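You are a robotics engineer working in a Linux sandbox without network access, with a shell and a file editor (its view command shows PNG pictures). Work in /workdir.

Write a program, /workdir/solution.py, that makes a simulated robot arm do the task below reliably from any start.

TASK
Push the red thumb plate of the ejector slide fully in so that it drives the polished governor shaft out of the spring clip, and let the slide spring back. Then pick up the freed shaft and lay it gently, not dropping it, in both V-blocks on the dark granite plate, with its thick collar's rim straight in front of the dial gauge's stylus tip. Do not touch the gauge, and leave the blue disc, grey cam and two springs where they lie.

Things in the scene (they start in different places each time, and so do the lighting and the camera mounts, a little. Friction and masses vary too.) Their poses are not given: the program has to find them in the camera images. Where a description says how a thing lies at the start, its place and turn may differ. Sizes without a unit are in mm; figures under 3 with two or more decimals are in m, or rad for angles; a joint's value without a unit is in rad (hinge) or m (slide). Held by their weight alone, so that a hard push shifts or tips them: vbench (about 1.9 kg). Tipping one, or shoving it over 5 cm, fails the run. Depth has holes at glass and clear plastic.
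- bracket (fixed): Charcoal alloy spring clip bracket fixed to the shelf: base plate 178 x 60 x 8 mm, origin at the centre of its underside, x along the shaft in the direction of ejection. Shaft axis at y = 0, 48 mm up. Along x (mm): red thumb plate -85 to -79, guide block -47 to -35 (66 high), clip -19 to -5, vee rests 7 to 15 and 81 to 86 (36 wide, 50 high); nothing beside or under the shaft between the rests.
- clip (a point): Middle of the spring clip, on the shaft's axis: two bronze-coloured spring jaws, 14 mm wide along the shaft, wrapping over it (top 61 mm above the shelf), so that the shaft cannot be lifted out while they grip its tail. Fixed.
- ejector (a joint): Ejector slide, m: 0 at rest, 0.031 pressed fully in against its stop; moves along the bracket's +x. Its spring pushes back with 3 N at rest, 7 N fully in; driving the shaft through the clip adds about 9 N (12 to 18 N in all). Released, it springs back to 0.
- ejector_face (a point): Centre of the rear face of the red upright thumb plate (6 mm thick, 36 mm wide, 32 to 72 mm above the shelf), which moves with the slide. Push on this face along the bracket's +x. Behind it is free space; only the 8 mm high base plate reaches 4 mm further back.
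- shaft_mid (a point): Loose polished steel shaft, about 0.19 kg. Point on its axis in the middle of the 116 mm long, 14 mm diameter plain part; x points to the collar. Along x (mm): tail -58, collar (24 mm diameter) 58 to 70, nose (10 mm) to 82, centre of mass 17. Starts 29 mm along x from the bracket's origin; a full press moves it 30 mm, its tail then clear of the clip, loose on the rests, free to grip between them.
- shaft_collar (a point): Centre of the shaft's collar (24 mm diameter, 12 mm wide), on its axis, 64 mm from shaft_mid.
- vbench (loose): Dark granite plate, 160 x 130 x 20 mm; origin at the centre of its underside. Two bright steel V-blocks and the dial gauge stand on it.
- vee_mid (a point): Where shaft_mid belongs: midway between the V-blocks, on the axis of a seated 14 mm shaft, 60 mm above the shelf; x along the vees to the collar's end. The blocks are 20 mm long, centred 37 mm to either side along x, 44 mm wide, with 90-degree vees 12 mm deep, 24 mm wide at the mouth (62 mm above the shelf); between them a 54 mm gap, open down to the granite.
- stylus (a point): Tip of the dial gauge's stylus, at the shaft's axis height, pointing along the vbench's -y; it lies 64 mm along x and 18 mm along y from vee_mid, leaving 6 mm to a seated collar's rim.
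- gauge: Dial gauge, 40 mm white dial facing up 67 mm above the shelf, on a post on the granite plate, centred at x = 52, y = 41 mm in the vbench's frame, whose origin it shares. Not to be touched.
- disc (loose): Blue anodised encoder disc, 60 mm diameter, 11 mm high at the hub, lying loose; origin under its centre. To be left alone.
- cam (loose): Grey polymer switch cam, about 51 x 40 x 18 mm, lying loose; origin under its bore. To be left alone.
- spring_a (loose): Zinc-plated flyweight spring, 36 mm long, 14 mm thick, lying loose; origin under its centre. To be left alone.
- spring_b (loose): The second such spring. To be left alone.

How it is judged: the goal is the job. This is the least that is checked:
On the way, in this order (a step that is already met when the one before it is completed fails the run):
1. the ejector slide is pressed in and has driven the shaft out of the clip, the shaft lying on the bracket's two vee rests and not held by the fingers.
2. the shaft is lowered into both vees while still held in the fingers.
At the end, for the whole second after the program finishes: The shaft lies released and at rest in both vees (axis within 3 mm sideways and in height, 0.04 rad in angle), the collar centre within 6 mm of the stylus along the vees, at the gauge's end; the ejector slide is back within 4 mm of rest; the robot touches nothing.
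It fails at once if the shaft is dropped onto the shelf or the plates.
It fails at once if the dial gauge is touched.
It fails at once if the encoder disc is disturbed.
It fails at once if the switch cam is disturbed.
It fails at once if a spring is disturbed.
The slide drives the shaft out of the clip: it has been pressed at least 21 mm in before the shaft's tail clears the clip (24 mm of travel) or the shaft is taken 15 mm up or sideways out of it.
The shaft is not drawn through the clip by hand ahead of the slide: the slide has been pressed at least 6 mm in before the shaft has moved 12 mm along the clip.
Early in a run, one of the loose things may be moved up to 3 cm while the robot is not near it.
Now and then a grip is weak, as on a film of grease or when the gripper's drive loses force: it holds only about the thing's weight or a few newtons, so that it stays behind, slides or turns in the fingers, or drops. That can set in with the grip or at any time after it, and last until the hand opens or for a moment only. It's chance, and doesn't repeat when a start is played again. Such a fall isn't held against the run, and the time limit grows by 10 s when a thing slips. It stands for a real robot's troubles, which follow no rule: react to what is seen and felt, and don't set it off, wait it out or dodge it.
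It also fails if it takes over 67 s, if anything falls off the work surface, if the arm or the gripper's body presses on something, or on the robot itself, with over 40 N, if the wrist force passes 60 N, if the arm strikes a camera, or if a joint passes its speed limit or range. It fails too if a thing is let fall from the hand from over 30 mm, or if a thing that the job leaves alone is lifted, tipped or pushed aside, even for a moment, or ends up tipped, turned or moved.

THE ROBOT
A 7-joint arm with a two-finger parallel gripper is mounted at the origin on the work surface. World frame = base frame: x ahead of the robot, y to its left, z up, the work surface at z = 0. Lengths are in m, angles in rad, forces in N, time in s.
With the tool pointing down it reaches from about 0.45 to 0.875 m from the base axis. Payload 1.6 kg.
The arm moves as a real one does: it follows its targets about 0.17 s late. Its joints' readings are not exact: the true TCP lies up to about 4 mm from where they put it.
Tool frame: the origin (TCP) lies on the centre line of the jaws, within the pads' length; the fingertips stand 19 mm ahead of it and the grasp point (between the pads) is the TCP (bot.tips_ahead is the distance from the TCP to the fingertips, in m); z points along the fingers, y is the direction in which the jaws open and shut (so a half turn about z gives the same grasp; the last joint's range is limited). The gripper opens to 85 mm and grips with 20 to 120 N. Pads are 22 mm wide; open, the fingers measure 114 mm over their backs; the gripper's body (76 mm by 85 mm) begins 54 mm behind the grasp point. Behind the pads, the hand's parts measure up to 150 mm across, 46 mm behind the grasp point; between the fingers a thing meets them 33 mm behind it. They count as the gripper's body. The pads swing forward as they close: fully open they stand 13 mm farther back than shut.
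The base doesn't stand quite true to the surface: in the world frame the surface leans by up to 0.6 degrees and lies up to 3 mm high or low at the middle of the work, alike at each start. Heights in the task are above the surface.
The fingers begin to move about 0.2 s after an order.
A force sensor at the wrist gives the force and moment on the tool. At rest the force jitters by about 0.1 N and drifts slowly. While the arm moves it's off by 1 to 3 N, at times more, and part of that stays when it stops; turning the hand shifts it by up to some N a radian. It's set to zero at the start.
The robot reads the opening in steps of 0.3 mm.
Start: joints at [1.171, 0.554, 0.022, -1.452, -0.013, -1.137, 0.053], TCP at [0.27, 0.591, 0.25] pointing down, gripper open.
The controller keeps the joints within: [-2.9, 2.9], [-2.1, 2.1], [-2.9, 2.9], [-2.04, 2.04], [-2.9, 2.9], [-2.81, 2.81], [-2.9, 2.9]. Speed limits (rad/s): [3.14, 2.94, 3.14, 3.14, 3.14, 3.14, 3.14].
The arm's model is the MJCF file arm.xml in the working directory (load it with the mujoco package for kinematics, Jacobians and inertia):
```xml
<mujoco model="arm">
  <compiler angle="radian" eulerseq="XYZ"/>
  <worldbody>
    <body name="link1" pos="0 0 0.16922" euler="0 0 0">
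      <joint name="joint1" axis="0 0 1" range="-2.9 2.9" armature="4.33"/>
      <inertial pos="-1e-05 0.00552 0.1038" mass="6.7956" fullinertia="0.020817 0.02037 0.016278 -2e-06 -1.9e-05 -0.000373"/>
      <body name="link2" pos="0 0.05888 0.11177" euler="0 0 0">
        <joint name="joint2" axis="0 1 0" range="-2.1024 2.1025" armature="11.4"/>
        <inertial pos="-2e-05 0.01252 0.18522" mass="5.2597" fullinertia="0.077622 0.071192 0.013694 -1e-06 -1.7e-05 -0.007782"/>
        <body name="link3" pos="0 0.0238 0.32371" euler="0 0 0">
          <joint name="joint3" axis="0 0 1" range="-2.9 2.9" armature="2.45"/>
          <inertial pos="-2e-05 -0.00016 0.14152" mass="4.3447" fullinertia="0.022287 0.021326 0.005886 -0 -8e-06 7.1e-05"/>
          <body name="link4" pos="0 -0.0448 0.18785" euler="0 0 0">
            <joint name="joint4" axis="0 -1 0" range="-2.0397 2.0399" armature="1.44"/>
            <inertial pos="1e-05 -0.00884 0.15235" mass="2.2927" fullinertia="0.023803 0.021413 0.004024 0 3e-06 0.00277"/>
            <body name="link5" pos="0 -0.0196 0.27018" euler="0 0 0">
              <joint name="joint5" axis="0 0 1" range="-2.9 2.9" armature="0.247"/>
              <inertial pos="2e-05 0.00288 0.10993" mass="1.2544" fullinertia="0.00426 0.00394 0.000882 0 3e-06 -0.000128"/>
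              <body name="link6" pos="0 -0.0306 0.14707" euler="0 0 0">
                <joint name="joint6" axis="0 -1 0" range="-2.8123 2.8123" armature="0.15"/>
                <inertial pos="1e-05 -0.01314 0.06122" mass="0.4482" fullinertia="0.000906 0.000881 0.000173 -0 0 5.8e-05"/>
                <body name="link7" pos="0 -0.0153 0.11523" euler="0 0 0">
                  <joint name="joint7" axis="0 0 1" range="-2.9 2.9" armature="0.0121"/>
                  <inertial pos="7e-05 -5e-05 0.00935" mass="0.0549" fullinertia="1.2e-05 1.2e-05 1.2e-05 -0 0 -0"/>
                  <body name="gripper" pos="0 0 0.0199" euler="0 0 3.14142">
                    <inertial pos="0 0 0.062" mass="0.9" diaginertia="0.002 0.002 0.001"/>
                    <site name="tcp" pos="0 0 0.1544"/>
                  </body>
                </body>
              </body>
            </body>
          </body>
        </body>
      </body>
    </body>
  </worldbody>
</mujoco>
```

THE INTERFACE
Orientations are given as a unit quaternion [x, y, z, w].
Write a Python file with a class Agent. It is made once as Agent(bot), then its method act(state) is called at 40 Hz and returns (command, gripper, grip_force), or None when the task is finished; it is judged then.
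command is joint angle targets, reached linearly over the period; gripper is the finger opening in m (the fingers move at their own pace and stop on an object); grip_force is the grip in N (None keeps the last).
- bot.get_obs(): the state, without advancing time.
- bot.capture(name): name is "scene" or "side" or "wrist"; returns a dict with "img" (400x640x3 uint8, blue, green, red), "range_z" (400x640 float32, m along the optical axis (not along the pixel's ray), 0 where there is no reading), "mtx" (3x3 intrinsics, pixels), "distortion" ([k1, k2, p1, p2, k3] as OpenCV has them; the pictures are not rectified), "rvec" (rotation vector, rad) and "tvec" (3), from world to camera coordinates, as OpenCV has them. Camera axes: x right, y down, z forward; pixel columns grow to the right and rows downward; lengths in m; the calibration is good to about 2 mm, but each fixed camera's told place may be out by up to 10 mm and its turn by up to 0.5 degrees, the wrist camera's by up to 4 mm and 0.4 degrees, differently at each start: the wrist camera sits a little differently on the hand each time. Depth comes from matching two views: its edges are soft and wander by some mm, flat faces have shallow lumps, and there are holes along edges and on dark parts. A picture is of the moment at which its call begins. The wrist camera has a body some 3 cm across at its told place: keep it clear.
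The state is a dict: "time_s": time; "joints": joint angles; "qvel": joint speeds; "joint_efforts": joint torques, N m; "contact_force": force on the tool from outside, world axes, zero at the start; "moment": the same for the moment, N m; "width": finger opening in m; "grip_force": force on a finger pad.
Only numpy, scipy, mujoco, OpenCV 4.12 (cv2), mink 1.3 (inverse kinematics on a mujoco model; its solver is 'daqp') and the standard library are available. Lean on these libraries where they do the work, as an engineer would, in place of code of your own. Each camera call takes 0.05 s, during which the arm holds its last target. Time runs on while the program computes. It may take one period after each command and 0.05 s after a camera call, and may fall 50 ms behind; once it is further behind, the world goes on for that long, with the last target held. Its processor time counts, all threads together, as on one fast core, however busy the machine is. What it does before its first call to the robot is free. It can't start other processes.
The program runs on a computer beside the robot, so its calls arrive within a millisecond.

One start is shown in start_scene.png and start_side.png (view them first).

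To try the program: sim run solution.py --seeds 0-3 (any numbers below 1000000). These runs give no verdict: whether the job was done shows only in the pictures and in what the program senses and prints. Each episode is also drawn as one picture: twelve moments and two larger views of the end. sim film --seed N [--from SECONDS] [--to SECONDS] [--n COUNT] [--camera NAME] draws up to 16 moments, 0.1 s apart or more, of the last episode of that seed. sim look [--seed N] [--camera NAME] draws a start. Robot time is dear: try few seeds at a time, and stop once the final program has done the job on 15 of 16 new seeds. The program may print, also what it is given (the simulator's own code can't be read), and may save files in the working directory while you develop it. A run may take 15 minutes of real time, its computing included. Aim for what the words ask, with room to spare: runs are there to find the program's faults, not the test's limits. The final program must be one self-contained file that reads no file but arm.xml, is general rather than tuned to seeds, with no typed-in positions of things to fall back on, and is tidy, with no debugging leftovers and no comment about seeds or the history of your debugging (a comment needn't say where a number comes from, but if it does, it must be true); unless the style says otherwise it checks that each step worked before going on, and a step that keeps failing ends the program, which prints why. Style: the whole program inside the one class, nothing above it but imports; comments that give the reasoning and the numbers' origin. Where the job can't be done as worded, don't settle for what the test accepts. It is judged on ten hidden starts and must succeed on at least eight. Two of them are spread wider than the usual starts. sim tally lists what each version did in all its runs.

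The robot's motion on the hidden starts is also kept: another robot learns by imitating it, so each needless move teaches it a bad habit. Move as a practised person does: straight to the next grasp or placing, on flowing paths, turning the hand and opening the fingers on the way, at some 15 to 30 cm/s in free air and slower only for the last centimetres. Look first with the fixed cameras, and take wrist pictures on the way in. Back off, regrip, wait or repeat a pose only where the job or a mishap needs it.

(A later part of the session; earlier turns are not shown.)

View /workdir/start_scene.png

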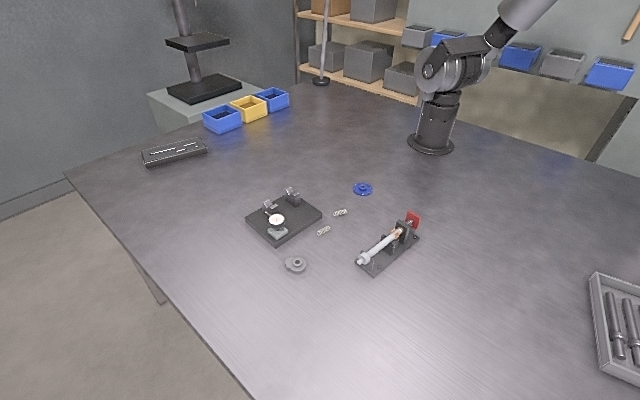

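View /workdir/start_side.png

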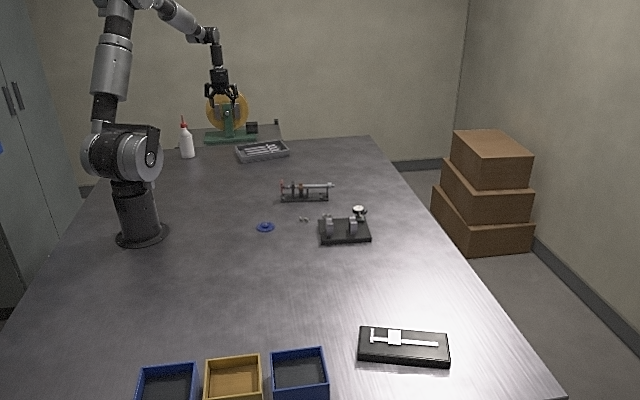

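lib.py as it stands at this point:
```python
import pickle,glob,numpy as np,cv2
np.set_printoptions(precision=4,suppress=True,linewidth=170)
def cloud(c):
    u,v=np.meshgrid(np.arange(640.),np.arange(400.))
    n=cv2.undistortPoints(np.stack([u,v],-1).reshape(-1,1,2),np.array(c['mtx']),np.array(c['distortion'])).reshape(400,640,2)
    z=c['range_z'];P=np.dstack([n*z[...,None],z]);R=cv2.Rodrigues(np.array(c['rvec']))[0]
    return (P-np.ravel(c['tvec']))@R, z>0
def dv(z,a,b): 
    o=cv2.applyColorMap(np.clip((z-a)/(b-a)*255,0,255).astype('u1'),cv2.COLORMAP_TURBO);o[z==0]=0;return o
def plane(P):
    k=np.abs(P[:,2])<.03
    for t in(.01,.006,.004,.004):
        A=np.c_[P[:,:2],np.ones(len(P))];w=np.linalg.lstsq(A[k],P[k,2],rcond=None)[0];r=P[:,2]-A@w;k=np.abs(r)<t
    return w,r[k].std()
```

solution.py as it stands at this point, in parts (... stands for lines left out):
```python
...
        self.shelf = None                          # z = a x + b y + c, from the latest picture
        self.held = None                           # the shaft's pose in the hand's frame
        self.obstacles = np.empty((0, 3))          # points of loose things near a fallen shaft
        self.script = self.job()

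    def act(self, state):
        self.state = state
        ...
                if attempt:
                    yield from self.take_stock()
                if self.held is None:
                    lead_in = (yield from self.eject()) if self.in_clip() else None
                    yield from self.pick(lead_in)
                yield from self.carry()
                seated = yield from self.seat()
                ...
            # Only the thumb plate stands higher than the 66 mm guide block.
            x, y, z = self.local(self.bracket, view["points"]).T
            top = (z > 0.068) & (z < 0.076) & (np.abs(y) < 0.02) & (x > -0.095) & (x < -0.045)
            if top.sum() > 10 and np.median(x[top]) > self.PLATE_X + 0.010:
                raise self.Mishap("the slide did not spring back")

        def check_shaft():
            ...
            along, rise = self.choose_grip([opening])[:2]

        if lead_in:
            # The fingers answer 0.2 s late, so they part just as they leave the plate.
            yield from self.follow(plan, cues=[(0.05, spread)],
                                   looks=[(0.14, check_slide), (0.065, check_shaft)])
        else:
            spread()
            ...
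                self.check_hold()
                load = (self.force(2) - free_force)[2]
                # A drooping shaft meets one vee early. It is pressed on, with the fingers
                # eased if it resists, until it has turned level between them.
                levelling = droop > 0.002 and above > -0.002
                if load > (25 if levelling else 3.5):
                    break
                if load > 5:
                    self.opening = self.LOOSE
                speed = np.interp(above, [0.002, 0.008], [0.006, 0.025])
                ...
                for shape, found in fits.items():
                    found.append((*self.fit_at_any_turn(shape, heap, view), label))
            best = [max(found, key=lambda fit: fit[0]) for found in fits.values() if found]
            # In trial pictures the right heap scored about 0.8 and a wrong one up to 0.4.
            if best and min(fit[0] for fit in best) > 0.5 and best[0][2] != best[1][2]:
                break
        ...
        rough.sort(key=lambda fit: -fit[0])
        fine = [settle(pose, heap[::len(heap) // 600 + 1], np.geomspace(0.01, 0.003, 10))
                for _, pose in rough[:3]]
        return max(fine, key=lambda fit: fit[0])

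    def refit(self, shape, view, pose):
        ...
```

```bash
cd /workdir; python3 - <<'E'
s=open('solution.py').read()
def rep(a,b):
    global s
    assert s.count(a)==1,a;s=s.replace(a,b)
rep('''                # eased if it resists, until it has turned level between them.
                levelling = droop > 0.002 and above > -0.002
                if load > (25 if levelling else 3.5):
                    break
''','''                # eased if it resists, until it has turned level between them; in eased
                # fingers that takes about 3 N.
                levelling = droop > 0.002 and above > -0.002
                turning_freely = above < 0.006 and self.state["grip_force"] < 15
                if load > (3.5 if not levelling else 8 if turning_freely else 25):
                    break
''')
rep("TRIES = 5 ","TRIES = 6 ")
rep('''                    lead_in = (yield from self.eject()) if self.in_clip() else None
''','''                    press = self.in_clip() or self.slide_stuck
                    lead_in = (yield from self.eject()) if press else None
''')
rep('''            if top.sum() > 10 and np.median(x[top]) > self.PLATE_X + 0.010:
''','''            self.slide_stuck = top.sum() > 10 and np.median(x[top]) > self.PLATE_X + 0.010
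            if self.slide_stuck:
''')
rep('''        self.script = self.job()
''','''        self.slide_stuck = False
        self.script = self.job()
''')
rep('''            # The fingers answer 0.2 s late, so they part just as they leave the plate.
''','''            # The fingers answer 0.2 s late, so they part just as they leave the plate. A leaning
            # camera looks backward and has to get further on before it sees the collar.
''')
rep("(0.065, check_shaft)","(0.065 - 0.03 * lean, check_shaft)")
open('solution.py','w').write(s)
E
awk 'length>100{print FILENAME": "FNR}' solution.py; cat solution.py | sed -n 1,420p
```

```bash
cd /workdir; sed -n '421,$p' solution.py; cat > off9.py <<'E'
from lib import *
src=open('solution.py').read().replace("            # In trial pictures","            self.dbg=fits\n            # In trial pictures").replace("        return max(fine, key","        self.fl.append((shape,sorted(fine+[settle(p,heap[::len(heap)//600+1],np.geomspace(.01,.003,10)) for _,p in rough[3:]],key=lambda f:-f[0])))\n        return max(fine, key")
g={};exec(src,g)
class Bot:
    def capture(s,n):return s.d[n]
b=Bot();a=g['Agent'](b);R=[];seen=set()
for f in sorted(glob.glob('data/r_*')):
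    d=pickle.load(open(f,'rb'));k=tuple(d['shift'].round(4))
    if k in seen:continue
    seen.add(k);b.d={n:c for n,c,st in d['caps'][:2]};a.bracket=None;a.fl=[];a.survey();r=[]
    for sh in('loaded','bench'):
        v=sorted([x[0] for x in a.dbg[sh]])[::-1];F=max((x for s_,x in a.fl if s_==sh),key=lambda x:x[0][0]);r+=[v[0],v[1],max([x[0] for x in F if x[1][:3,0]@F[0][1][:3,0]<.9],default=0)]
    br=[l for l in d['log'] if l['ph']=='eject'][0]['br'];r+=[np.linalg.norm((a.bracket-br)[:2,3])*1e3,abs(a.pose_of(a.bracket)[3]-a.pose_of(br)[3])];R.append(r)
R=np.array(R);print(len(R),R.min(0),R.max(0),(R[:,0]-R[:,2]).min(),(R[:,3]-R[:,5]).min(),sep='\n')
for f in sorted(glob.glob('data/p0*')):
    d=pickle.load(open(f,'rb'));b.d={'scene':d['side'],'side':d['side']};a.rays={};a.bracket=None;a.fl=[]
    try:a.survey();print(a.pose_of(a.bracket),a.pose_of(a.bench),[round(max(x[0] for x in v),2) for v in a.dbg.values()])
    except Exception as e:print(e,[[round(x[0],2) for x in v] for v in a.dbg.values()])
E
python3 off9.py
```

```text
solution.py: 386
solution.py: 458
solution.py: 690
solution.py: 700
solution.py: 723
from collections import deque
from functools import reduce
from itertools import product

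import cv2
import mink
import mujoco
import numpy as np
from scipy.interpolate import BSpline
from scipy.spatial import cKDTree
from scipy.spatial.transform import Rotation


class Agent:
    """Ejects the governor shaft from its clip and lays it in the V-blocks.

    The job is a generator that yields one command per control period. The fixed cameras find
    the two fixtures roughly; wrist pictures taken on the move refine them, and the path bends
    toward the refined goal. The slide's stop and the seat in the vees are found by force.

    Things have 4 x 4 poses in the task's own frames. The hand has a five-number pose
    (x, y, z, yaw, lean): its x axis points to the camera's side, its z axis up the arm, and a
    positive lean tips the wrist toward +x. Lengths are in m, except in the shape models (mm).
    """

    class Mishap(Exception):
        """A step did not work; the job goes on from whatever is then seen."""

    class Hopeless(Exception):
        """The job cannot go on."""

    DT = 0.025             # s, the control period
    CRUISE = 0.28          # m/s in free air
    ACCEL = 0.8            # m/s^2, along the path and round its bends
    VOXEL = 1.5            # mm, grid of the shape models
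    TRIES = 6              # about as many as fit into the 67 s allowed

    PAD_HALF = 0.011       # half the pads' 22 mm width
    OPENING = 0.036        # leaves 11 mm on each side of the 14 mm shaft
    GRIP = 60.0            # N; ample for the 1.9 N shaft held 10 mm off its centre of mass
    # Ordering less force does not relax shut fingers, but ordering an opening does: at this one
    # the pads were measured to press on the shaft with about 7 N.
    LOOSE = 0.0136
    # The grip is as near the centre of mass (17 mm) as the bracket allows: the far rest begins
    # 22 mm along the ejected shaft, which leaves 4 mm beside the pads.
    GRIP_AT = 0.007

    PLATE_X = -0.085       # rear face of the thumb plate, bracket frame
    STROKE = 0.031
    PRESS_HEIGHT = 0.065   # TCP; the fingertips then reach 26 mm down the 40 mm plate
    # shaft_mid in the vbench's frame: x follows from the gauge's and the stylus's given places,
    # y was measured in wrist depth pictures.
    VEE_MID = np.array([-0.012, -0.022, 0.060])
    # Leans to choose from; at 0.6 rad the gripper's body is still 23 mm above the grasp point.
    LEANS = np.arange(-6, 16) * 0.04
    UP = np.array([0, 0, 1.0, 0, 0])

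    def __init__(self, bot):
        cv2.setNumThreads(1)
        self.bot = bot
        model = mujoco.MjModel.from_xml_path("arm.xml")
        self.arm = mink.Configuration(model)       # follows the commands
        self.sensed = mink.Configuration(model)    # follows the readings
        self.tcp_task = mink.FrameTask("tcp", "site", position_cost=1.0, orientation_cost=0.1)
        # The spare joint is spent on keeping the elbow upright.
        self.elbow_task = mink.PostureTask(model, cost=[0, 0, 0.003, 0, 0, 0, 0])
        self.elbow_task.set_target(np.zeros(7))
        self.limits = [mink.ConfigurationLimit(model, min_distance_from_limits=0.03),
                       mink.VelocityLimit(model, {f"joint{i}": 2.4 for i in range(1, 8)})]
        self.shapes = self.build_shapes()
        self.rays = {}
        self.random = np.random.default_rng(0)
        self.camera_shift = np.zeros(3)
        self.forces = deque(maxlen=8)
        self.opening, self.speed = 0.085, 0.0
        self.bracket = self.bench = self.shaft = self.clutter = None
        self.shelf = None                          # z = a x + b y + c, from the latest picture
        self.held = None                           # the shaft's pose in the hand's frame
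        self.obstacles = np.empty((0, 3))          # points of loose things near a fallen shaft
        self.slide_stuck = False
        self.script = self.job()

    def act(self, state):
        self.state = state
        self.forces.append(np.array(state["contact_force"]))
        try:
            return next(self.script, None)
        except (self.Hopeless, self.Mishap) as reason:
            print(f"Gave up at {state['time_s']:.1f} s: {reason}")
            return None

    # ------------------------------------------------------------------ the job

    def job(self):
        self.arm.update(np.array(self.state["joints"]))
        self.pose = self.pose_of(self.hand())
        self.calibrate_wrist_camera()
        self.survey()
        self.shaft = self.bracket @ self.frame([0.029, 0, 0.048, 0, 0])
        for attempt in range(self.TRIES):
            try:
                if attempt:
                    yield from self.take_stock()
                if self.held is None:
                    press = self.in_clip() or self.slide_stuck
                    lead_in = (yield from self.eject()) if press else None
                    yield from self.pick(lead_in)
                yield from self.carry()
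                seated = yield from self.seat()
                yield from self.release(seated)
                return
            except self.Mishap as mishap:
                print(f"At {self.state['time_s']:.1f} s: {mishap}")
                reason = mishap
        raise self.Hopeless(f"{self.TRIES} tries failed, the last because {reason}")

    def in_clip(self):
        """Whether the shaft lies on the bracket with its tail short of the clip's far edge."""
        x, y, z = self.local(self.bracket, self.shaft[:3, 3])
        aligned = self.shaft[:3, 0] @ self.bracket[:3, 0] > 0.99
        return aligned and np.hypot(y, z - 0.048) < 0.005 and x - 0.058 < -0.005

    def eject(self):
        """Push the thumb plate to its stop with the shut fingers; returns the way back out."""
        self.opening = 0.0
        z = self.PRESS_HEIGHT
        lean = self.least_lean(lambda a: [self.at(self.bracket, self.PLATE_X - 0.035, 0, z, a)])
        # Leaning fingers meet the plate's top edge, 72 mm up, a little early.
        touch = self.PLATE_X - self.PAD_HALF / np.cos(lean) - (0.072 - z) * np.tan(lean)

        def spot(x, height):
            return self.at(self.bracket, touch + x, 0, height, lean)

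        def first_look():
            self.refit_bracket(self.wrist_view(), "loaded")

        def last_look():
            if not self.refit_bracket(self.wrist_view(), "loaded"):
                raise self.Mishap("the wrist camera did not find the bracket")

        x = -0.005
        yield from self.follow(
            lambda: [spot(-0.010, 0.21), spot(-0.026, 0.11), spot(-0.022, z), spot(x, z)],
            end_speed=0.05, looks=[(0.20, first_look), (0.085, last_look)])

        # The arm yields about 1 mm per 2.3 N here, so the target has to run past the stop. The
        # stop is told from the clip's drag (up to 18 N) by the hand standing still under load.
        free_force, travel = self.force(8), deque(maxlen=5)
        while True:
            travel.append(self.local(self.bracket, self.hand()[:3, 3])[0] - touch)
            push = (free_force - self.force(2)) @ self.bracket[:3, 0]
            at_stop = travel[-1] > self.STROKE - 0.004 and travel[-1] - travel[0] < 0.0004
            if (at_stop and push > 11) or push > 30 or x > self.STROKE + 0.02:
                break
            # Slow toward the end, so that the freed shaft is not flung on.
            x += self.DT * np.interp(travel[-1], [0.012, 0.022], [0.05, 0.02])
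            yield self.command(spot(x, z))
        self.speed = 0.0
        # Whether the shaft really came out is checked by the pictures on the way to it.
        self.shaft = self.bracket @ self.frame([0.059, 0, 0.048, 0, 0])
        # Backing off on a slant lets the slide follow the fingers home before they leave it.
        return [spot(-0.004, z + 0.004), spot(-0.022, z + 0.03), spot(0.0, 0.135)]

    def pick(self, lead_in):
        """Grip the loose shaft, coming from the thumb plate (lead_in) or from free air."""
        along, rise, opening, lean = self.choose_grip()

        def plan():
            grip = self.at(self.shaft, along, 0, 0, lean) + rise * self.UP
            first = lead_in or [grip + 0.14 * self.UP]
            return first + [grip + 0.10 * self.UP, grip + 0.045 * self.UP, grip]

        def spread():
            self.opening = opening

        def check_slide():
            view = self.wrist_view()
            self.refit_bracket(view, "bare")
            # Only the thumb plate stands higher than the 66 mm guide block.
            x, y, z = self.local(self.bracket, view["points"]).T
            top = (z > 0.068) & (z < 0.076) & (np.abs(y) < 0.02) & (x > -0.095) & (x < -0.045)
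            self.slide_stuck = top.sum() > 10 and np.median(x[top]) > self.PLATE_X + 0.010
            if self.slide_stuck:
                raise self.Mishap("the slide did not spring back")

        def check_shaft():
            nonlocal along, rise
            view = self.wrist_view()
            self.refit_bracket(view, "bare")
            points = self.loose_points(view)
            pose, support = self.fit_shaft(points, view["eye"], self.shaft)
            if not support:
                raise self.Mishap("the shaft is not where it was expected")
            moved = np.linalg.norm(pose[:3, 3] - self.shaft[:3, 3])
            self.shaft = pose
            if self.in_clip() or moved > 0.012:
                raise self.Mishap("the shaft is still in the clip or has moved")
            if not lead_in:
                self.obstacles = np.vstack([self.obstacles, self.other_things(points)])
            along, rise = self.choose_grip([opening])[:2]

        if lead_in:
            # The fingers answer 0.2 s late, so they part just as they leave the plate. A leaning
            # camera looks backward and has to get further on before it sees the collar.
            yield from self.follow(plan, cues=[(0.05, spread)],
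                                   looks=[(0.14, check_slide), (0.065 - 0.03 * lean, check_shaft)])
        else:
            spread()
            yield from self.follow(plan, looks=[(0.055, check_shaft)])

        if not (yield from self.tighten()):
            raise self.Mishap("the grip is weak")
        if not 0.009 < self.state["width"] < 0.017:
            raise self.Mishap("the fingers did not close on the 14 mm shaft")
        self.held = np.linalg.inv(self.hand()) @ self.shaft

    def tighten(self):
        """Shut the fingers; says whether the grip built up."""
        self.opening = 0.0
        return (yield from self.until(lambda: self.state["grip_force"] > 0.6 * self.GRIP, 0.7))

    def choose_grip(self, openings=(OPENING, 0.026)):
        """Where along the shaft, how far above its axis, how wide and at what lean to grip.

        The usual grip comes first; the others serve a shaft that has fallen or lies askew.
        """
        # The vees are taken 30 mm nearer than seen, as the plate may have been moved since.
        lean = self.least_lean(lambda a: [self.at(self.shaft, self.GRIP_AT, 0, 0, a),
                                          self.at(self.bench, *(self.VEE_MID - [0.03, 0, 0]), a)])
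        loose = cKDTree(self.obstacles) if len(self.obstacles) else None
        outlines = {opening: self.hand_outline(opening) for opening in openings}
        shifts = 0.001 * np.array([0, -2, -5, -9, -13, -18, -26, -33, -40, 4, 9, 14])
        # A rise of 13 mm still leaves 6 mm of pad below the shaft's axis.
        rises = (0.0, 0.005, 0.009, 0.0105, 0.012, 0.013)
        best = None
        for shift, rise, opening in sorted(product(shifts, rises, openings),
                                           key=lambda c: abs(c[0]) + 1.5 * c[1] - 0.3 * c[2]):
            along = self.GRIP_AT + shift
            hand = self.frame(self.at(self.shaft, along, 0, 0, lean) + rise * self.UP)
            points = outlines[opening] @ hand[:3, :3].T + hand[:3, 3]
            # Brushing the shelf is harmless, nudging a loose thing is not.
            gaps = [self.height(self.shelf, points).min() + 0.002,
                    self.distance("bare", self.local(self.bracket, points))[0].min(),
                    self.distance("bench", self.local(self.bench, points))[0].min()]
            if loose is not None:
                gaps.append(loose.query(points, distance_upper_bound=0.02)[0].min() - 0.002)
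            if min(gaps) > 0.0025:
                return along, rise, opening, lean
            if best is None or min(gaps) > best[0]:
                best = min(gaps), (along, rise, opening, lean)
        if best[0] < -0.002:
            raise self.Hopeless("there is no room for the fingers where the shaft lies")
        return best[1]

    def hand_outline(self, opening):
        """Points on the fingers and on the linkage, which spreads to 150 mm at 46 mm back."""
        back = opening / 2 + 0.014
        return np.array([
            (x, side * y, z)
            for z in (-0.019, -0.012, -0.004, 0.006, 0.019, 0.032, 0.046)
            for x in np.linspace(-1, 1, 5) * np.interp(z, [0.019, 0.032], [self.PAD_HALF, 0.02])
            for y in np.linspace(0.007, np.interp(z, [0.019, 0.046], [back, 0.075]), 5)
            for side in (-1, 1)])

    def seating(self):
        """The hand pose that seats the shaft as it lies in the fingers, and its droop there.

        The hand makes up for a shaft that has turned or slid as far as the arm's reach and the
        54 mm gap between the blocks allow. The vees level out the rest of a turn; the rest of
        a slide is put right by gripping again.
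        """
        held = self.pose_of(self.held)
        along = self.local(self.held, np.zeros(3))[0]
        goal = self.at(self.bench, *(self.VEE_MID + [np.clip(along, -0.012, 0.012), 0, 0]))
        least = self.least_lean(lambda a: [goal + [0, 0, 0, 0, a]], self.LEANS)
        # least_lean() keeps some reach in hand, of which 0.04 rad may be used here.
        lean = np.clip(-held[4], max(least - 0.04, self.LEANS[0]), self.LEANS[-1] + 0.03)
        pose = goal + [0, 0, 0, -held[3], lean]
        pose[:3] -= self.frame(pose)[:3, :3] @ (self.held @ [along, 0, 0, 1])[:3]
        # The shaft's ends reach up to 80 mm from the fingers.
        return pose, 0.08 * abs(np.sin(lean + held[4]))

    def check_hold(self):
        if self.state["width"] < 0.008:
            raise self.Mishap("the shaft slipped out of the fingers")

    def look_at_held_shaft(self):
        """Measure the shaft in the fingers and the vees; says whether the vees were seen."""
        view = self.wrist_view()
        bench_seen = self.refit_bench(view)
        points = self.loose_points(view)
        points = points[np.linalg.norm(points - view["hand"][:3, 3], axis=1) < 0.13]
        # The hand hides all but some 4 cm of a shaft that has turned far.
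        pose, support = self.fit_shaft(points, view["eye"], view["hand"] @ self.held, 4)
        if not support:
            pose = self.find_shaft(points, view["eye"], 4)
        if pose is None or not self.between_fingers(view["hand"], pose):
            raise self.Mishap("the shaft is not seen in the fingers")
        self.held = np.linalg.inv(view["hand"]) @ pose
        return bench_seen

    def between_fingers(self, hand, shaft):
        x, y, z = self.local(shaft, hand[:3, 3])
        return abs(x) < 0.07 and abs(y) < 0.006 and abs(z) < 0.026

    def carry(self):
        """Lift the shaft and bring it, in one arc, to just above the vees."""
        start = self.pose.copy()

        def plan():
            seat, droop = self.seating()
            seat = seat + droop * self.UP
            # The arc keeps well over the 67 mm gauge and 72 mm thumb plate; a shaft that is
            # only being moved along the vees needs no more than a small lift.
            far = np.linalg.norm((seat - start)[:2]) + 0.1 * abs(seat[3] - start[3]) > 0.04
            top = seat[2] + (0.09 if far else 0.04)
            lift = max(top - start[2], 0.0)
            # From down on the shelf the shaft must rise past the fixtures before it swings.
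            rising = (0.5, 0.9, 1.1) if start[2] < 0.04 else (0.5, 1.0)
            return [start + share * lift * self.UP for share in rising] + [
                np.r_[seat[:2], top, seat[3:]], seat + 0.5 * (top - seat[2]) * self.UP,
                seat + 0.003 * self.UP]

        def last_look():
            if not self.look_at_held_shaft():
                raise self.Mishap("the wrist camera did not find the V-blocks")

        length = np.linalg.norm(np.diff(np.array([start] + plan())[:, :3], axis=0), axis=1).sum()
        looks = [(left, self.look_at_held_shaft) for left in (0.22, 0.11) if left < length - 0.09]
        yield from self.follow(plan, end_speed=0.01, watch=self.check_hold,
                               looks=looks + [(0.035, last_look)])

    def seat(self):
        """Lower until the vees carry the shaft; says whether it then lay in both, still held."""
        seat, droop = self.seating()
        free_force, level = self.force(8), seat[2]
        for _ in range(2):
            # 3.5 N is the shaft's weight and nearly as much again. A weak grip may never build
            # it up, so the descent also ends 4 mm past the expected seat.
            while (above := self.pose[2] - level) > -0.004:
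                self.check_hold()
                load = (self.force(2) - free_force)[2]
                # A drooping shaft meets one vee early. It is pressed on, with the fingers
                # eased if it resists, until it has turned level between them; in eased
                # fingers that takes about 3 N.
                levelling = droop > 0.002 and above > -0.002
                turning_freely = above < 0.006 and self.state["grip_force"] < 15
                if load > (3.5 if not levelling else 8 if turning_freely else 25):
                    break
                if load > 5:
                    self.opening = self.LOOSE
                speed = np.interp(above, [0.002, 0.008], [0.006, 0.025])
                yield self.command(self.pose - speed * self.DT * self.UP)
            # Take back the lead the target has over the arm, which would only add pressure.
            yield self.command(self.pose + 0.0007 * self.UP)
            self.speed = 0.0
            if self.opening:
                yield from self.tighten()
            self.look_at_held_shaft()
            _, side, height, turn, tilt = self.seat_error(self.hand() @ self.held)
            if abs(side) < 0.0025 and abs(height) < 0.002 and abs(turn) < 0.04 and abs(tilt) < 0.03:
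                return True
            # The shaft has shifted in the fingers since the last picture.
            along = self.local(self.held, np.zeros(3))[0]
            level, droop = self.hand()[2, 3] - height + along * np.sin(tilt), 0.08 * abs(tilt)
        if height > 0.015:
            raise self.Mishap("the shaft stopped short of the vees")
        return False

    def seat_error(self, shaft):
        return self.pose_of(np.linalg.inv(self.bench) @ shaft) - np.r_[self.VEE_MID, 0, 0]

    def release(self, seated):
        """Let go, rise clear and check how the shaft lies."""
        self.shaft, self.held = self.hand() @ self.held, None
        self.opening = self.OPENING
        if not (yield from self.until(lambda: self.state["width"] > 0.016, 1.5)):
            raise self.Hopeless("the fingers do not open")
        clear = self.pose + 0.07 * self.UP
        yield from self.follow(lambda: [clear])
        view = self.wrist_view()
        self.refit_bench(view)
        self.shaft, support = self.fit_shaft(self.loose_points(view), view["eye"], self.shaft)
        error = self.seat_error(self.shaft)
        # Somewhat inside the task's 6 mm, 3 mm and 0.04 rad, for the camera's own error.
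        if not (seated and support and np.all(np.abs(error) < [0.004, 0.0025, 0.0025, 0.035, 0.035])):
            raise self.Mishap("the shaft was not laid properly in the vees")
        print(f"Done: the collar is {1000 * error[0]:+.1f} mm from the stylus along the vees, the "
              f"axis {1000 * error[1]:+.1f} mm sideways and {1000 * error[2]:+.1f} mm high.")

    def take_stock(self):
        """After a mishap: find out where the shaft is, in the fingers or lying somewhere."""
        if self.held is not None and self.state["width"] > 0.008:
            clear = np.r_[self.pose[:2], max(self.pose[2], 0.14), self.pose[3:]]
            yield from self.follow(lambda: [clear])
            yield from self.wait(0.2)
            try:
                if not self.look_at_held_shaft():
                    self.survey()
                return
            except self.Mishap:
                # Never open in mid-air while the pads still feel something.
                if self.state["width"] > 0.008 and self.state["grip_force"] > 0.5:
                    raise
        self.held, self.opening = None, self.OPENING
        yield from self.until(lambda: self.state["width"] > 0.016, 1.0)
        # Look from just above first, then from higher up, then round about.
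        x, y, z, yaw, lean = self.pose
        for ahead, left, height in ((0, 0, max(z, 0.125)), (0.03, 0, 0.24), (0.16, 0, 0.26),
                                    (0.06, 0.2, 0.26), (0.06, -0.2, 0.26)):
            radial = np.array([x, y]) / np.hypot(x, y)
            spot = [x, y] + ahead * radial + left * np.array([-radial[1], radial[0]])
            spot *= min(1.0, 0.8 / np.linalg.norm(spot))
            yield from self.follow(lambda: [np.r_[spot, height, yaw, lean]])
            if (yield from self.locate_resting_shaft()):
                return
        raise self.Hopeless("the shaft is nowhere to be seen")

    def locate_resting_shaft(self):
        """Look until two pictures in a row agree, as a fallen shaft may still be rolling."""
```

```text
        before = None
        for _ in range(20):
            yield from self.wait(0.2)
            view = self.wrist_view()
            self.refit_bracket(view, "bare")
            self.refit_bench(view)
            points = self.loose_points(view)
            pose = self.find_shaft(points, view["eye"])
            if pose is None and before is None:
                break
            if pose is not None and before is not None:
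                if np.linalg.norm(pose[:3, 3] - before[:3, 3]) < 0.003:
                    self.shaft = pose
                    self.obstacles = self.other_things(points)
                    return True
            before = pose
        return False

    def other_things(self, points):
        """The loose points that are neither the shaft nor stray depth readings."""
        points = points[self.distance("shaft", self.local(self.shaft, points))[0] > 0.006]
        if len(points) == 0:
            return points
        return points[cKDTree(points).query_ball_point(points, 0.005, return_length=True) >= 5]

    # ------------------------------------------------------------------ poses

    @staticmethod
    def frame(pose):
        matrix = np.eye(4)
        matrix[:3, :3] = Rotation.from_euler("ZY", pose[3:5]).as_matrix()
        matrix[:3, 3] = pose[:3]
        return matrix

    @staticmethod
    def pose_of(frame):
        axis = frame[:3, 0]
        return np.r_[frame[:3, 3], np.arctan2(axis[1], axis[0]), -np.arcsin(np.clip(axis[2], -1, 1))]

    @staticmethod
    def local(frame, points):
        return (points - frame[:3, 3]) @ frame[:3, :3]

    def at(self, frame, x, y, z, lean=0.0):
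        """The hand pose at a point of a thing's frame, lined up with that thing's x axis."""
        return self.pose_of(frame) + np.r_[frame[:3, :3] @ [x, y, z], 0, lean]

    def hand(self):
        """The hand's frame according to the joint readings."""
        self.sensed.update(np.array(self.state["joints"]))
        tool = self.sensed.get_transform_frame_to_world("tcp", "site").as_matrix()
        return tool @ np.diag([1.0, -1, -1, 1])

    def force(self, periods):
        return np.mean(list(self.forces)[-periods:], axis=0)

    def least_lean(self, poses_for, leans=tuple(sorted(LEANS, key=abs))):
        """The first of the leans at which the elbow can fold far enough for all the poses.

        From arm.xml: the shoulder is 0.281 m up, the wrist 0.29 m behind the TCP, and the two
        are 0.52 m apart with the elbow 0.07 rad short of its limit.
        """
        def fold(lean):
            wrists = [self.frame(pose) @ [0, 0, 0.29, 1] for pose in poses_for(lean)]
            return min(min(np.linalg.norm(w[:3] - [0, 0, 0.281]) for w in wrists), 0.52)

        return max(leans, key=fold)

    # ------------------------------------------------------------------ motion

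    def command(self, pose):
        self.pose = np.array(pose)
        tool = self.frame(pose) @ np.diag([1.0, -1, -1, 1])
        self.tcp_task.set_target(mink.SE3.from_matrix(tool))
        for _ in range(2):
            rates = mink.solve_ik(self.arm, [self.tcp_task, self.elbow_task], self.DT / 2, "daqp",
                                  damping=1e-6, limits=self.limits)
            self.arm.integrate_inplace(rates, self.DT / 2)
        return self.arm.q.copy(), self.opening, self.GRIP

    def until(self, condition, seconds):
        """Hold still until the condition is met; says whether that happened in time."""
        for _ in range(round(seconds / self.DT)):
            if condition():
                return True
            yield self.command(self.pose)
        return False

    def wait(self, seconds):
        yield from self.until(lambda: False, seconds)

    def follow(self, plan, end_speed=0.0, looks=(), cues=(), watch=lambda: None):
        """Move along a B-spline whose control poses are given by plan().

        looks are (distance left, function) pairs that take a picture; after each, plan() is
        asked again and the spline eases over to the new poses. cues are (distance gone,
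        function) pairs. watch() runs every period. A mishap brakes the arm before it is passed
        on. The spline is laid out in polar coordinates, so that it swings round the base
        instead of cutting inside the arm's reach.
        """
        start, looks, cues = self.pose.copy(), list(looks), list(cues)

        def controls():
            x, y, z, yaw, lean = np.array([start] + plan()).T
            azimuth = np.arctan2(y, x)
            # Counting the yaw from the radial direction keeps the last joint inside its range.
            turn = (yaw - azimuth + np.pi) % (2 * np.pi) - np.pi
            return np.c_[np.hypot(x, y), azimuth, z, turn, lean]

        goal = controls()
        easing, current = goal.copy(), goal.copy()
        degree, grid = min(3, len(goal) - 1), np.linspace(0, 1, 300)
        knots = np.r_[[0] * degree, np.linspace(0, 1, len(goal) - degree + 1), [1] * degree]
        basis = BSpline.design_matrix(grid, knots, degree).toarray()
        progress, gone, left, mishap = 0.0, 0.0, np.inf, None

        def advance():
            nonlocal progress, gone, left
            easing[:] += 0.35 * (goal - easing)
            current[:] += 0.35 * (easing - current)
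            reach, azimuth, z, turn, lean = (basis @ current).T
            path = np.c_[reach * np.cos(azimuth), reach * np.sin(azimuth), z, turn + azimuth, lean]
            # Turning counts as travel, which holds the wrist joints well under their limits.
            steps = np.diff(path, axis=0) * [1, 1, 1, 0.18, 0.25]
            lengths = np.linalg.norm(steps, axis=1) + 1e-9
            arc = np.r_[0, np.cumsum(lengths)]
            bend = np.linalg.norm(np.diff(steps / lengths[:, None], axis=0), axis=1) / lengths[1:]
            squared = np.minimum(np.r_[np.inf, self.ACCEL / (bend + 1e-9), end_speed ** 2],
                                 self.CRUISE ** 2)
            # Slowing down is half as hard as speeding up, so that the lagging arm arrives gently.
            ramp = self.ACCEL * arc
            squared = np.minimum.accumulate((squared + ramp)[::-1])[::-1] - ramp
            gone = np.interp(progress, grid, arc)
            allowed = np.sqrt(max(np.interp(gone + self.speed * self.DT, arc, squared), 0.008 ** 2))
            change = self.ACCEL * self.DT * (-2 if mishap else 1)
            self.speed = np.clip(self.speed + change, 0, allowed)
            gone += self.speed * self.DT
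            progress, left = np.interp(gone, arc, grid), arc[-1] - gone
            return [np.interp(progress, grid, column) for column in path.T]

        while left > 0 or looks or np.abs(goal - current).max() > 2e-4:
            pose = advance()
            if cues and gone > cues[0][0]:
                cues.pop(0)[1]()
            looking = looks and left < looks[0][0]
            # A picture holds the target for two periods: run one period ahead before it and
            # catch up one after it, so that the arm keeps its pace.
            yield self.command(advance() if looking else pose)
            if mishap and self.speed == 0:
                break
            try:
                if looking:
                    looks.pop(0)[1]()
                    goal = controls()
                    advance()
                watch()
                # Past its first centimetres a move touches nothing; the sensor's own error
                # stays under 10 N.
                if gone > 0.04 and np.linalg.norm(self.force(2)) > 25:
                    raise self.Mishap("the hand ran into something")
            except self.Mishap as trouble:
                mishap, looks = mishap or trouble, []
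        self.speed = 0.0 if mishap else end_speed
        if mishap:
            raise mishap

    # ------------------------------------------------------------------ shapes

    def build_shapes(self):
        """Signed distance grids (mm) of the things.

        Sizes are the task's; those it leaves out (guide block and clip width, slide rod, gauge
        foot, post and stem) were read off wrist depth pictures. Solids that stand on the shelf
        go on below it, so that no point is ever matched to an underside.
        """
        def solid(*gaps):
            outside = np.sqrt(sum(np.maximum(gap, 0) ** 2 for gap in gaps))
            return outside + np.minimum(reduce(np.maximum, gaps), 0)

        def span(value, low, high):
            return np.maximum(low - value, value - high)

        def shaft(x, y, z):
            r = np.hypot(y, z)
            return [solid(span(x, -58, 70), r - 7), solid(span(x, 58, 70), r - 12),
                    solid(span(x, 58, 82), r - 5)]

        def bare(x, y, z):
            vee = (z - 38.1 - abs(y)) / np.sqrt(2)
            rests = [np.maximum(solid(span(x, a, b), abs(y) - 18, z - 50), vee)
                     for a, b in ((7, 15), (81, 86))]
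            return rests + [solid(abs(x) - 89, abs(y) - 30, z - 8),
                            solid(span(x, -85, -79), abs(y) - 18, span(z, 32, 72)),
                            solid(span(x, -47, -35), abs(y) - 16, z - 66),
                            solid(span(x, -19, -5), abs(y) - 10, z - 60),
                            solid(span(x, -80, -29), np.hypot(y, z - 48) - 6)]

        def loaded(x, y, z):
            return bare(x, y, z) + shaft(x - 29, y, z - 48)

        def bench(x, y, z):
            u, v = x - 1000 * self.VEE_MID[0], y - 1000 * self.VEE_MID[1]
            dial = np.hypot(x - 52, y - 41)
            blocks = solid(abs(abs(u) - 37) - 10, abs(v) - 22, z - 62)
            return [np.maximum(blocks, (z - 50 - abs(v)) / np.sqrt(2)),
                    solid(abs(x) - 80, abs(y) - 65, z - 20),
                    solid(dial - 20, span(z, 53, 67)),
                    solid(abs(x - 52) - 18, abs(y - 41) - 18, z - 32),
                    solid(dial - 6, z - 60),
                    solid(np.hypot(x - 52, z - 60) - 3, span(v, 18, 50))]

        shapes = {}
        for parts, low, high in ((shaft, (-90, -36, -36), (114, 36, 36)),
                                 (bare, (-120, -60, 0), (120, 60, 90)),
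                                 (loaded, (-120, -60, 0), (141, 60, 90)),
                                 (bench, (-120, -105, 0), (120, 105, 90))):
            axes = [np.arange(a, b, self.VOXEL, dtype=np.float32) for a, b in zip(low, high)]
            distance = reduce(np.minimum, parts(*np.meshgrid(*axes, indexing="ij", sparse=True)))
            field = np.stack([distance, *np.gradient(distance, self.VOXEL)], axis=-1)
            shapes[parts.__name__] = np.array(low), field.astype(np.float32)
        return shapes

    def distance(self, shape, local):
        """Signed distance (m) and outward normal for points given in a shape's frame."""
        low, field = self.shapes[shape]
        cell = (1000 * local - low) / self.VOXEL
        index = np.clip(np.rint(cell), 0, np.array(field.shape[:3]) - 1).astype(int)
        value = field[index[:, 0], index[:, 1], index[:, 2]]
        offset = (cell - index) * self.VOXEL
        on_grid = value[:, 0] + np.sum(value[:, 1:] * offset, axis=1)
        beyond = np.abs(offset).max(axis=1)
        return np.where(beyond > self.VOXEL, value[:, 0] + beyond, on_grid) / 1000, value[:, 1:]

    def fit(self, shape, points, eye, pose, scales, free=(0, 1, 5)):
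        """Robust Gauss-Newton fit of a shape to points, one step per outlier scale.

        free lists the motions allowed in the shape's frame: 0-2 shifts, 3-5 turns.
        """
        free = list(free)
        for scale in scales:
            local = self.local(pose, points)
            gap, normal = self.distance(shape, local)
            weight = 1 / (1 + (gap / scale) ** 2) ** 2
            if scale < 0.0025:
                # Depth smears behind every edge; a face turned from the camera can't be seen.
                weight *= np.sum(normal * (self.local(pose, eye) - local), axis=1) > 0
            # Turns are counted over a 50 mm arm, so that one damping suits all motions.
            slope = np.c_[normal, np.cross(local, normal) / 0.05][:, free]
            weighted = slope.T * weight
            step = np.zeros(6)
            step[free] = np.linalg.solve(weighted @ slope + 0.3 * np.eye(len(free)), weighted @ gap)
            move = np.eye(4)
            move[:3, :3], move[:3, 3] = cv2.Rodrigues(step[3:] / 0.05)[0], step[:3]
            pose = pose @ move
        return pose

    # ------------------------------------------------------------------ seeing

    def cloud(self, camera, stride):
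        """World points of one depth picture, and the place it was taken from."""
        shot = self.bot.capture(camera)
        depth = shot["range_z"]
        if camera not in self.rays:
            pixels = np.indices(depth.shape, dtype=np.float32)[::-1].reshape(2, -1).T
            flat = cv2.undistortPoints(np.ascontiguousarray(pixels)[:, None], np.array(shot["mtx"]),
                                       np.array(shot["distortion"]))
            self.rays[camera] = np.dstack([flat.reshape(*depth.shape, 2), np.ones_like(depth)])
        # A steep step between neighbours is the soft edge between two things, not a surface:
        # the bound is that of a face seen at 83 degrees.
        step = cv2.morphologyEx(depth, cv2.MORPH_GRADIENT, cv2.getStructuringElement(cv2.MORPH_CROSS, (3, 3)))
        good = (step < 16 * depth / shot["mtx"][0][0])[::stride, ::stride]
        seen = self.rays[camera][::stride, ::stride][good] * depth[::stride, ::stride][good, None]
        turn = cv2.Rodrigues(np.array(shot["rvec"], dtype=float))[0]
        eye = -np.ravel(shot["tvec"]) @ turn
        return seen @ turn + eye, eye

    def view(self, points, eye):
        """Split a cloud into the shelf's plane and the points that stand above it."""
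        reach = np.hypot(points[:, 0], points[:, 1])
        points = points[(reach > 0.2) & (reach < 1.0) & (points[:, 0] > 0.1) & (points[:, 2] > -0.03)]
        low = points[points[:, 2] < 0.025]
        low = low[::len(low) // 2000 + 1]
        if len(low) < 100:
            raise self.Mishap("the shelf is not in sight")
        rows, plane = np.c_[low[:, :2], np.ones(len(low))], np.array([0, 0, np.median(low[:, 2])])
        for band in (0.008, 0.004, 0.003):
            near = np.abs(low[:, 2] - rows @ plane) < band
            plane = np.linalg.lstsq(rows[near], low[near, 2], rcond=None)[0]
        self.shelf = plane
        return {"points": points[self.height(plane, points) > 0.005], "eye": eye, "plane": plane}

    @staticmethod
    def height(plane, points):
        return points[:, 2] - points[:, :2] @ plane[:2] - plane[2]

    def wrist_view(self):
        hand = self.hand()
        points, eye = self.cloud("wrist", 2)
        shift = hand[:3, :3] @ self.camera_shift
        points += shift
        # Leave out the hand itself: the fingers, and the body behind them.
        x, y, z = self.local(hand, points).T
        own = ((np.abs(x) < 0.018) & (z > -0.024) & (np.abs(y) < 0.08)) | ((x < 0.045) & (z > 0.018))
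        return dict(self.view(points[~own], eye + shift), hand=hand)

    def calibrate_wrist_camera(self):
        """Measure the camera's mounting error on the open pads, whose place is known.

        Their inner faces lie evenly about y = 0 and their near edges at x = 11 mm.
        """
        x, y, z = self.local(self.hand(), self.cloud("wrist", 1)[0]).T
        half = self.state["width"] / 2
        faces, edges = [], []
        for side in (-1, 1):
            pad = (z > 0.002) & (z < 0.022) & (np.abs(x) < 0.02) & (np.abs(side * y - half) < 0.012)
            inner = pad & (np.abs(x) < 0.004) & (side * y < half + 0.006)
            if inner.sum() < 20:
                raise self.Hopeless("the wrist camera does not see the fingers")
            faces.append(np.median(y[inner]))
            edges.append(np.median(x[pad & (np.abs(side * (y - faces[-1]) - 0.0035) < 0.0015)]))
        self.camera_shift = np.array([self.PAD_HALF - np.mean(edges), -np.mean(faces), 0])

    def on_shelf(self, view, x, y, yaw):
        """The pose of a thing that stands on the shelf as this view sees it."""
        a, b, c = view["plane"]
        pose = self.frame([x, y, a * x + b * y + c, yaw, 0])
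        pose[:3, :3] = cv2.Rodrigues(np.array([b, -a, 0]))[0] @ pose[:3, :3]
        return pose

    def survey(self):
        """Find both fixtures with a fixed camera: try each shape, at every turn, on each heap."""
        for camera in ("scene", "side"):
            view = self.view(*self.cloud(camera, 1))
            height = self.height(view["plane"], view["points"])
            keep = (height > 0.012) & (height < 0.10)
            points, height = view["points"][keep], height[keep]
            cells = self.cells(points)
            occupied = np.zeros((100, 200), np.uint8)
            occupied[cells] = 1
            heaps = cv2.connectedComponents(cv2.dilate(occupied, np.ones((2, 2), np.uint8)))[1]
            labels = heaps[cells]
            fits = {"loaded": [], "bench": []}
            for label in np.unique(labels):
                heap, tops = points[labels == label], height[labels == label]
                # Both fixtures have parts between 40 and 72 mm high, and none higher.
                if np.sum(tops > 0.04) < 30 or np.percentile(tops, 98) > 0.085:
                    continue
                for shape, found in fits.items():
                    found.append((*self.fit_at_any_turn(shape, heap, view), label))
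            best = [max(found, key=lambda fit: fit[0]) for found in fits.values() if found]
            # In trial pictures the right heap scored about 0.8 and a wrong one up to 0.4.
            if best and min(fit[0] for fit in best) > 0.5 and best[0][2] != best[1][2]:
                break
        else:
            raise self.Hopeless("the fixed cameras do not find the bracket and the granite plate")
        # The bracket is fixed, so a later survey can add nothing to what is known of it.
        if self.bracket is None:
            self.bracket = best[0][1]
            # Other big heaps, such as the tray of spare shafts, are never searched for the shaft.
            big = np.bincount(heaps.ravel()) > 100
            big[[0, best[0][2], best[1][2]]] = False
            self.clutter = cv2.dilate(big[heaps].astype(np.uint8), np.ones((5, 5), np.uint8)) > 0
        self.bench = best[1][1]

    @staticmethod
    def cells(points):
        """Indices into a map of the shelf with 10 mm cells."""
        return tuple(np.clip((points[:, :2] + [0, 1]) / 0.01, 0, [99, 199]).astype(int).T)

    def fit_at_any_turn(self, shape, heap, view):
        """The share of a heap's points that a shape explains at best, and its pose then."""
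        def settle(pose, points, scales):
            pose = self.fit(shape, points, view["eye"], pose, scales)
            gap = self.distance(shape, self.local(pose, points))[0]
            return np.mean(np.exp(-(gap / 0.004) ** 2)), pose

        centre = cv2.minAreaRect(heap[:, :2].astype(np.float32))[0]
        rough = [settle(self.on_shelf(view, *centre, yaw), heap[::len(heap) // 200 + 1],
                        np.geomspace(0.03, 0.004, 8)) for yaw in np.arange(12) * np.pi / 6]
        rough.sort(key=lambda fit: -fit[0])
        fine = [settle(pose, heap[::len(heap) // 600 + 1], np.geomspace(0.01, 0.003, 10))
                for _, pose in rough[:3]]
        return max(fine, key=lambda fit: fit[0])

    def refit(self, shape, view, pose):
        """A fixture's pose refined in a wrist view, or None if too little of it fits."""
        pose, points = self.on_shelf(view, *self.pose_of(pose)[[0, 1, 3]]), view["points"]
        if shape != "loaded":
            shaft = self.shaft if self.held is None else view["hand"] @ self.held
            points = points[self.distance("shaft", self.local(shaft, points))[0] > 0.004]
        points = points[self.distance(shape, self.local(pose, points))[0] < 0.045]
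        if len(points) < 300:
            return None
        points = points[::len(points) // 4000 + 1]
        pose = self.fit(shape, points[::4], view["eye"], pose, np.geomspace(0.03, 0.003, 14))
        pose = self.fit(shape, points, view["eye"], pose, [0.002] * 3 + [0.0012] * 5, (0, 1, 2, 5))
        local = self.local(pose, points)
        gap = self.distance(shape, local)[0]
        # Judge by the tall parts: a flat plate alone would fit in many places.
        tall = (local[:, 2] > 0.035) & (gap < 0.015)
        hits = np.sum(tall & (np.abs(gap) < 0.002))
        return pose if hits > max(100, 0.6 * tall.sum()) else None

    def refit_bracket(self, view, shape):
        pose = self.refit(shape, view, self.bracket)
        if pose is not None:
            # A shaft that lies on the bracket goes with it.
            self.shaft = pose @ np.linalg.inv(self.bracket) @ self.shaft
            self.bracket = pose
        return pose is not None

    def refit_bench(self, view):
        pose = self.refit("bench", view, self.bench)
        if pose is not None:
            self.bench = pose
        return pose is not None

    def loose_points(self, view):
        """The points of a view that belong to neither fixture nor to the clutter."""
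        points = view["points"][~self.clutter[self.cells(view["points"])]]
        for shape, frame in (("bare", self.bracket), ("bench", self.bench)):
            points = points[self.distance(shape, self.local(frame, points))[0] > 0.003]
        return points

    def fit_shaft(self, points, eye, pose, least_cm=6):
        """The shaft's pose refined from a guess, and the number of points on it (0: no fit)."""
        near = points[self.distance("shaft", self.local(pose, points))[0] < 0.02]
        if len(near) < 50:
            return pose, 0
        scales = np.r_[np.geomspace(0.01, 0.003, 8), [0.0015] * 6]
        pose = self.fit("shaft", near[::len(near) // 1200 + 1], eye, pose, scales, (0, 1, 2, 4, 5))
        pose = self.frame(self.pose_of(pose))
        local = self.local(pose, points)
        gap = self.distance("shaft", local)[0]
        on = local[np.abs(gap) < 0.002]
        # Only the collar fixes the shaft's place along its axis, so it has to be in sight,
        # together with enough of the length and little that does not fit.
        collar = np.sum(np.hypot(on[:, 1], on[:, 2]) > 0.0105)
        length = len(np.unique(np.floor(on[:, 0] / 0.01)))
        clean = len(on) > 0.7 * np.sum(gap < 0.006)
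        # Lying down, the axis is 7 mm up at the tail and 12 mm at the collar; a fit that is
        # sunk into the shelf has caught some other thing.
        ends = pose[:3, 3] + np.outer([-0.058, 0.064], pose[:3, 0])
        sunk = np.any(self.height(self.shelf, ends) < [0.003, 0.008])
        good = collar > 0.05 * len(on) and length >= least_cm and clean and not sunk
        return pose, len(on) if good else 0

    def find_shaft(self, points, eye, least_cm=8):
        """Search loose points for the shaft along their fullest lines; None if it isn't there."""
        rest = points[::len(points) // 1000 + 1]
        for _ in range(4):
            if len(rest) < 30:
                break
            first, second = self.random.choice(rest, (2, 300))
            apart = np.linalg.norm(second - first, axis=1)
            pairs = (apart > 0.03) & (apart < 0.14)
            if not pairs.any():
                break
            axes = (second - first)[pairs] / apart[pairs, None]
            offsets = rest - (first + second)[pairs, None] / 2
            along = np.einsum("lpk,lk->lp", offsets, axes)
            across = np.sum(offsets ** 2, axis=2) - along ** 2
            close = (across < 0.011 ** 2) & (np.abs(along) < 0.08)
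            line = close[close.sum(axis=1).argmax()]
            fits = [self.fit_shaft(points, eye, guess, least_cm)
                    for guess in self.shaft_guesses(rest[line], eye)]
            pose, support = max(fits, key=lambda fit: fit[1])
            if support:
                return pose
            rest = rest[~line]
        return None

    def shaft_guesses(self, line, eye):
        """The three best of rough fits started all along a line of points, both ways round."""
        centre = line.mean(axis=0)
        axis = np.linalg.svd(line - centre, full_matrices=False)[2][0]
        # The points lie on the near side of the shaft, about 5 mm off its axis.
        centre += 0.005 * (centre - eye) / np.linalg.norm(centre - eye)
        line, fits = line[::len(line) // 150 + 1], []
        for forward, shift in product((axis, -axis), np.arange(-0.072, 0.05, 0.008)):
            pose = np.eye(4)
            pose[:3, 0], pose[:3, 3] = forward, centre + shift * forward
            pose = self.fit("shaft", line, eye, self.frame(self.pose_of(pose)),
                            np.geomspace(0.005, 0.002, 5), (0, 1, 2, 4, 5))
            gap = self.distance("shaft", self.local(pose, line))[0]
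            fits.append((np.sum(np.exp(-(gap / 0.0015) ** 2)), pose))
        return [pose for _, pose in sorted(fits, key=lambda fit: -fit[0])[:3]]
36
[0.667  0.1587 0.446  0.7533 0.2829 0.5132 0.1662 0.0002]
[ 0.7849  0.212   0.5144  0.8759  0.3951  0.621  11.625   0.0604]
0.16959293655340113
0.19337313833443792
[ 0.5531  0.143  -0.0035  2.692  -0.006 ] [ 0.5985 -0.216  -0.0044  0.2056  0.0052] [np.float64(0.63), np.float64(0.67)]
the fixed cameras do not find the bracket and the granite plate [[np.float64(0.11), np.float64(0.19), np.float64(0.48)], [np.float64(0.09), np.float64(0.59), np.float64(0.4)]]
[ 0.6732 -0.1429 -0.0097 -1.8455 -0.0056] [ 0.6011  0.2086 -0.0126 -0.2504 -0.0069] [np.float64(0.72), np.float64(0.59)]
[ 0.6062 -0.1838 -0.0088  0.4174  0.0022] [ 0.4476  0.2332 -0.0102  0.0029  0.0009] [np.float64(0.62), np.float64(0.65)]
[ 0.4399 -0.2459  0.0016 -0.1763 -0.0028] [ 0.5291  0.1378  0.0027 -0.375  -0.0023] [np.float64(0.51), np.float64(0.65)]
[ 0.5832  0.118   0.0011 -0.3904  0.0025] [ 0.5261 -0.3004  0.0014 -0.3091  0.0026] [np.float64(0.6), np.float64(0.65)]
the fixed cameras do not find the bracket and the granite plate [[np.float64(0.13), np.float64(0.2)], [np.float64(0.08), np.float64(0.68)]]
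[ 0.5662 -0.1254 -0.0002 -0.1541 -0.0023] [ 0.5461  0.1601 -0.0006  0.2922 -0.0017] [np.float64(0.56), np.float64(0.56)]
```

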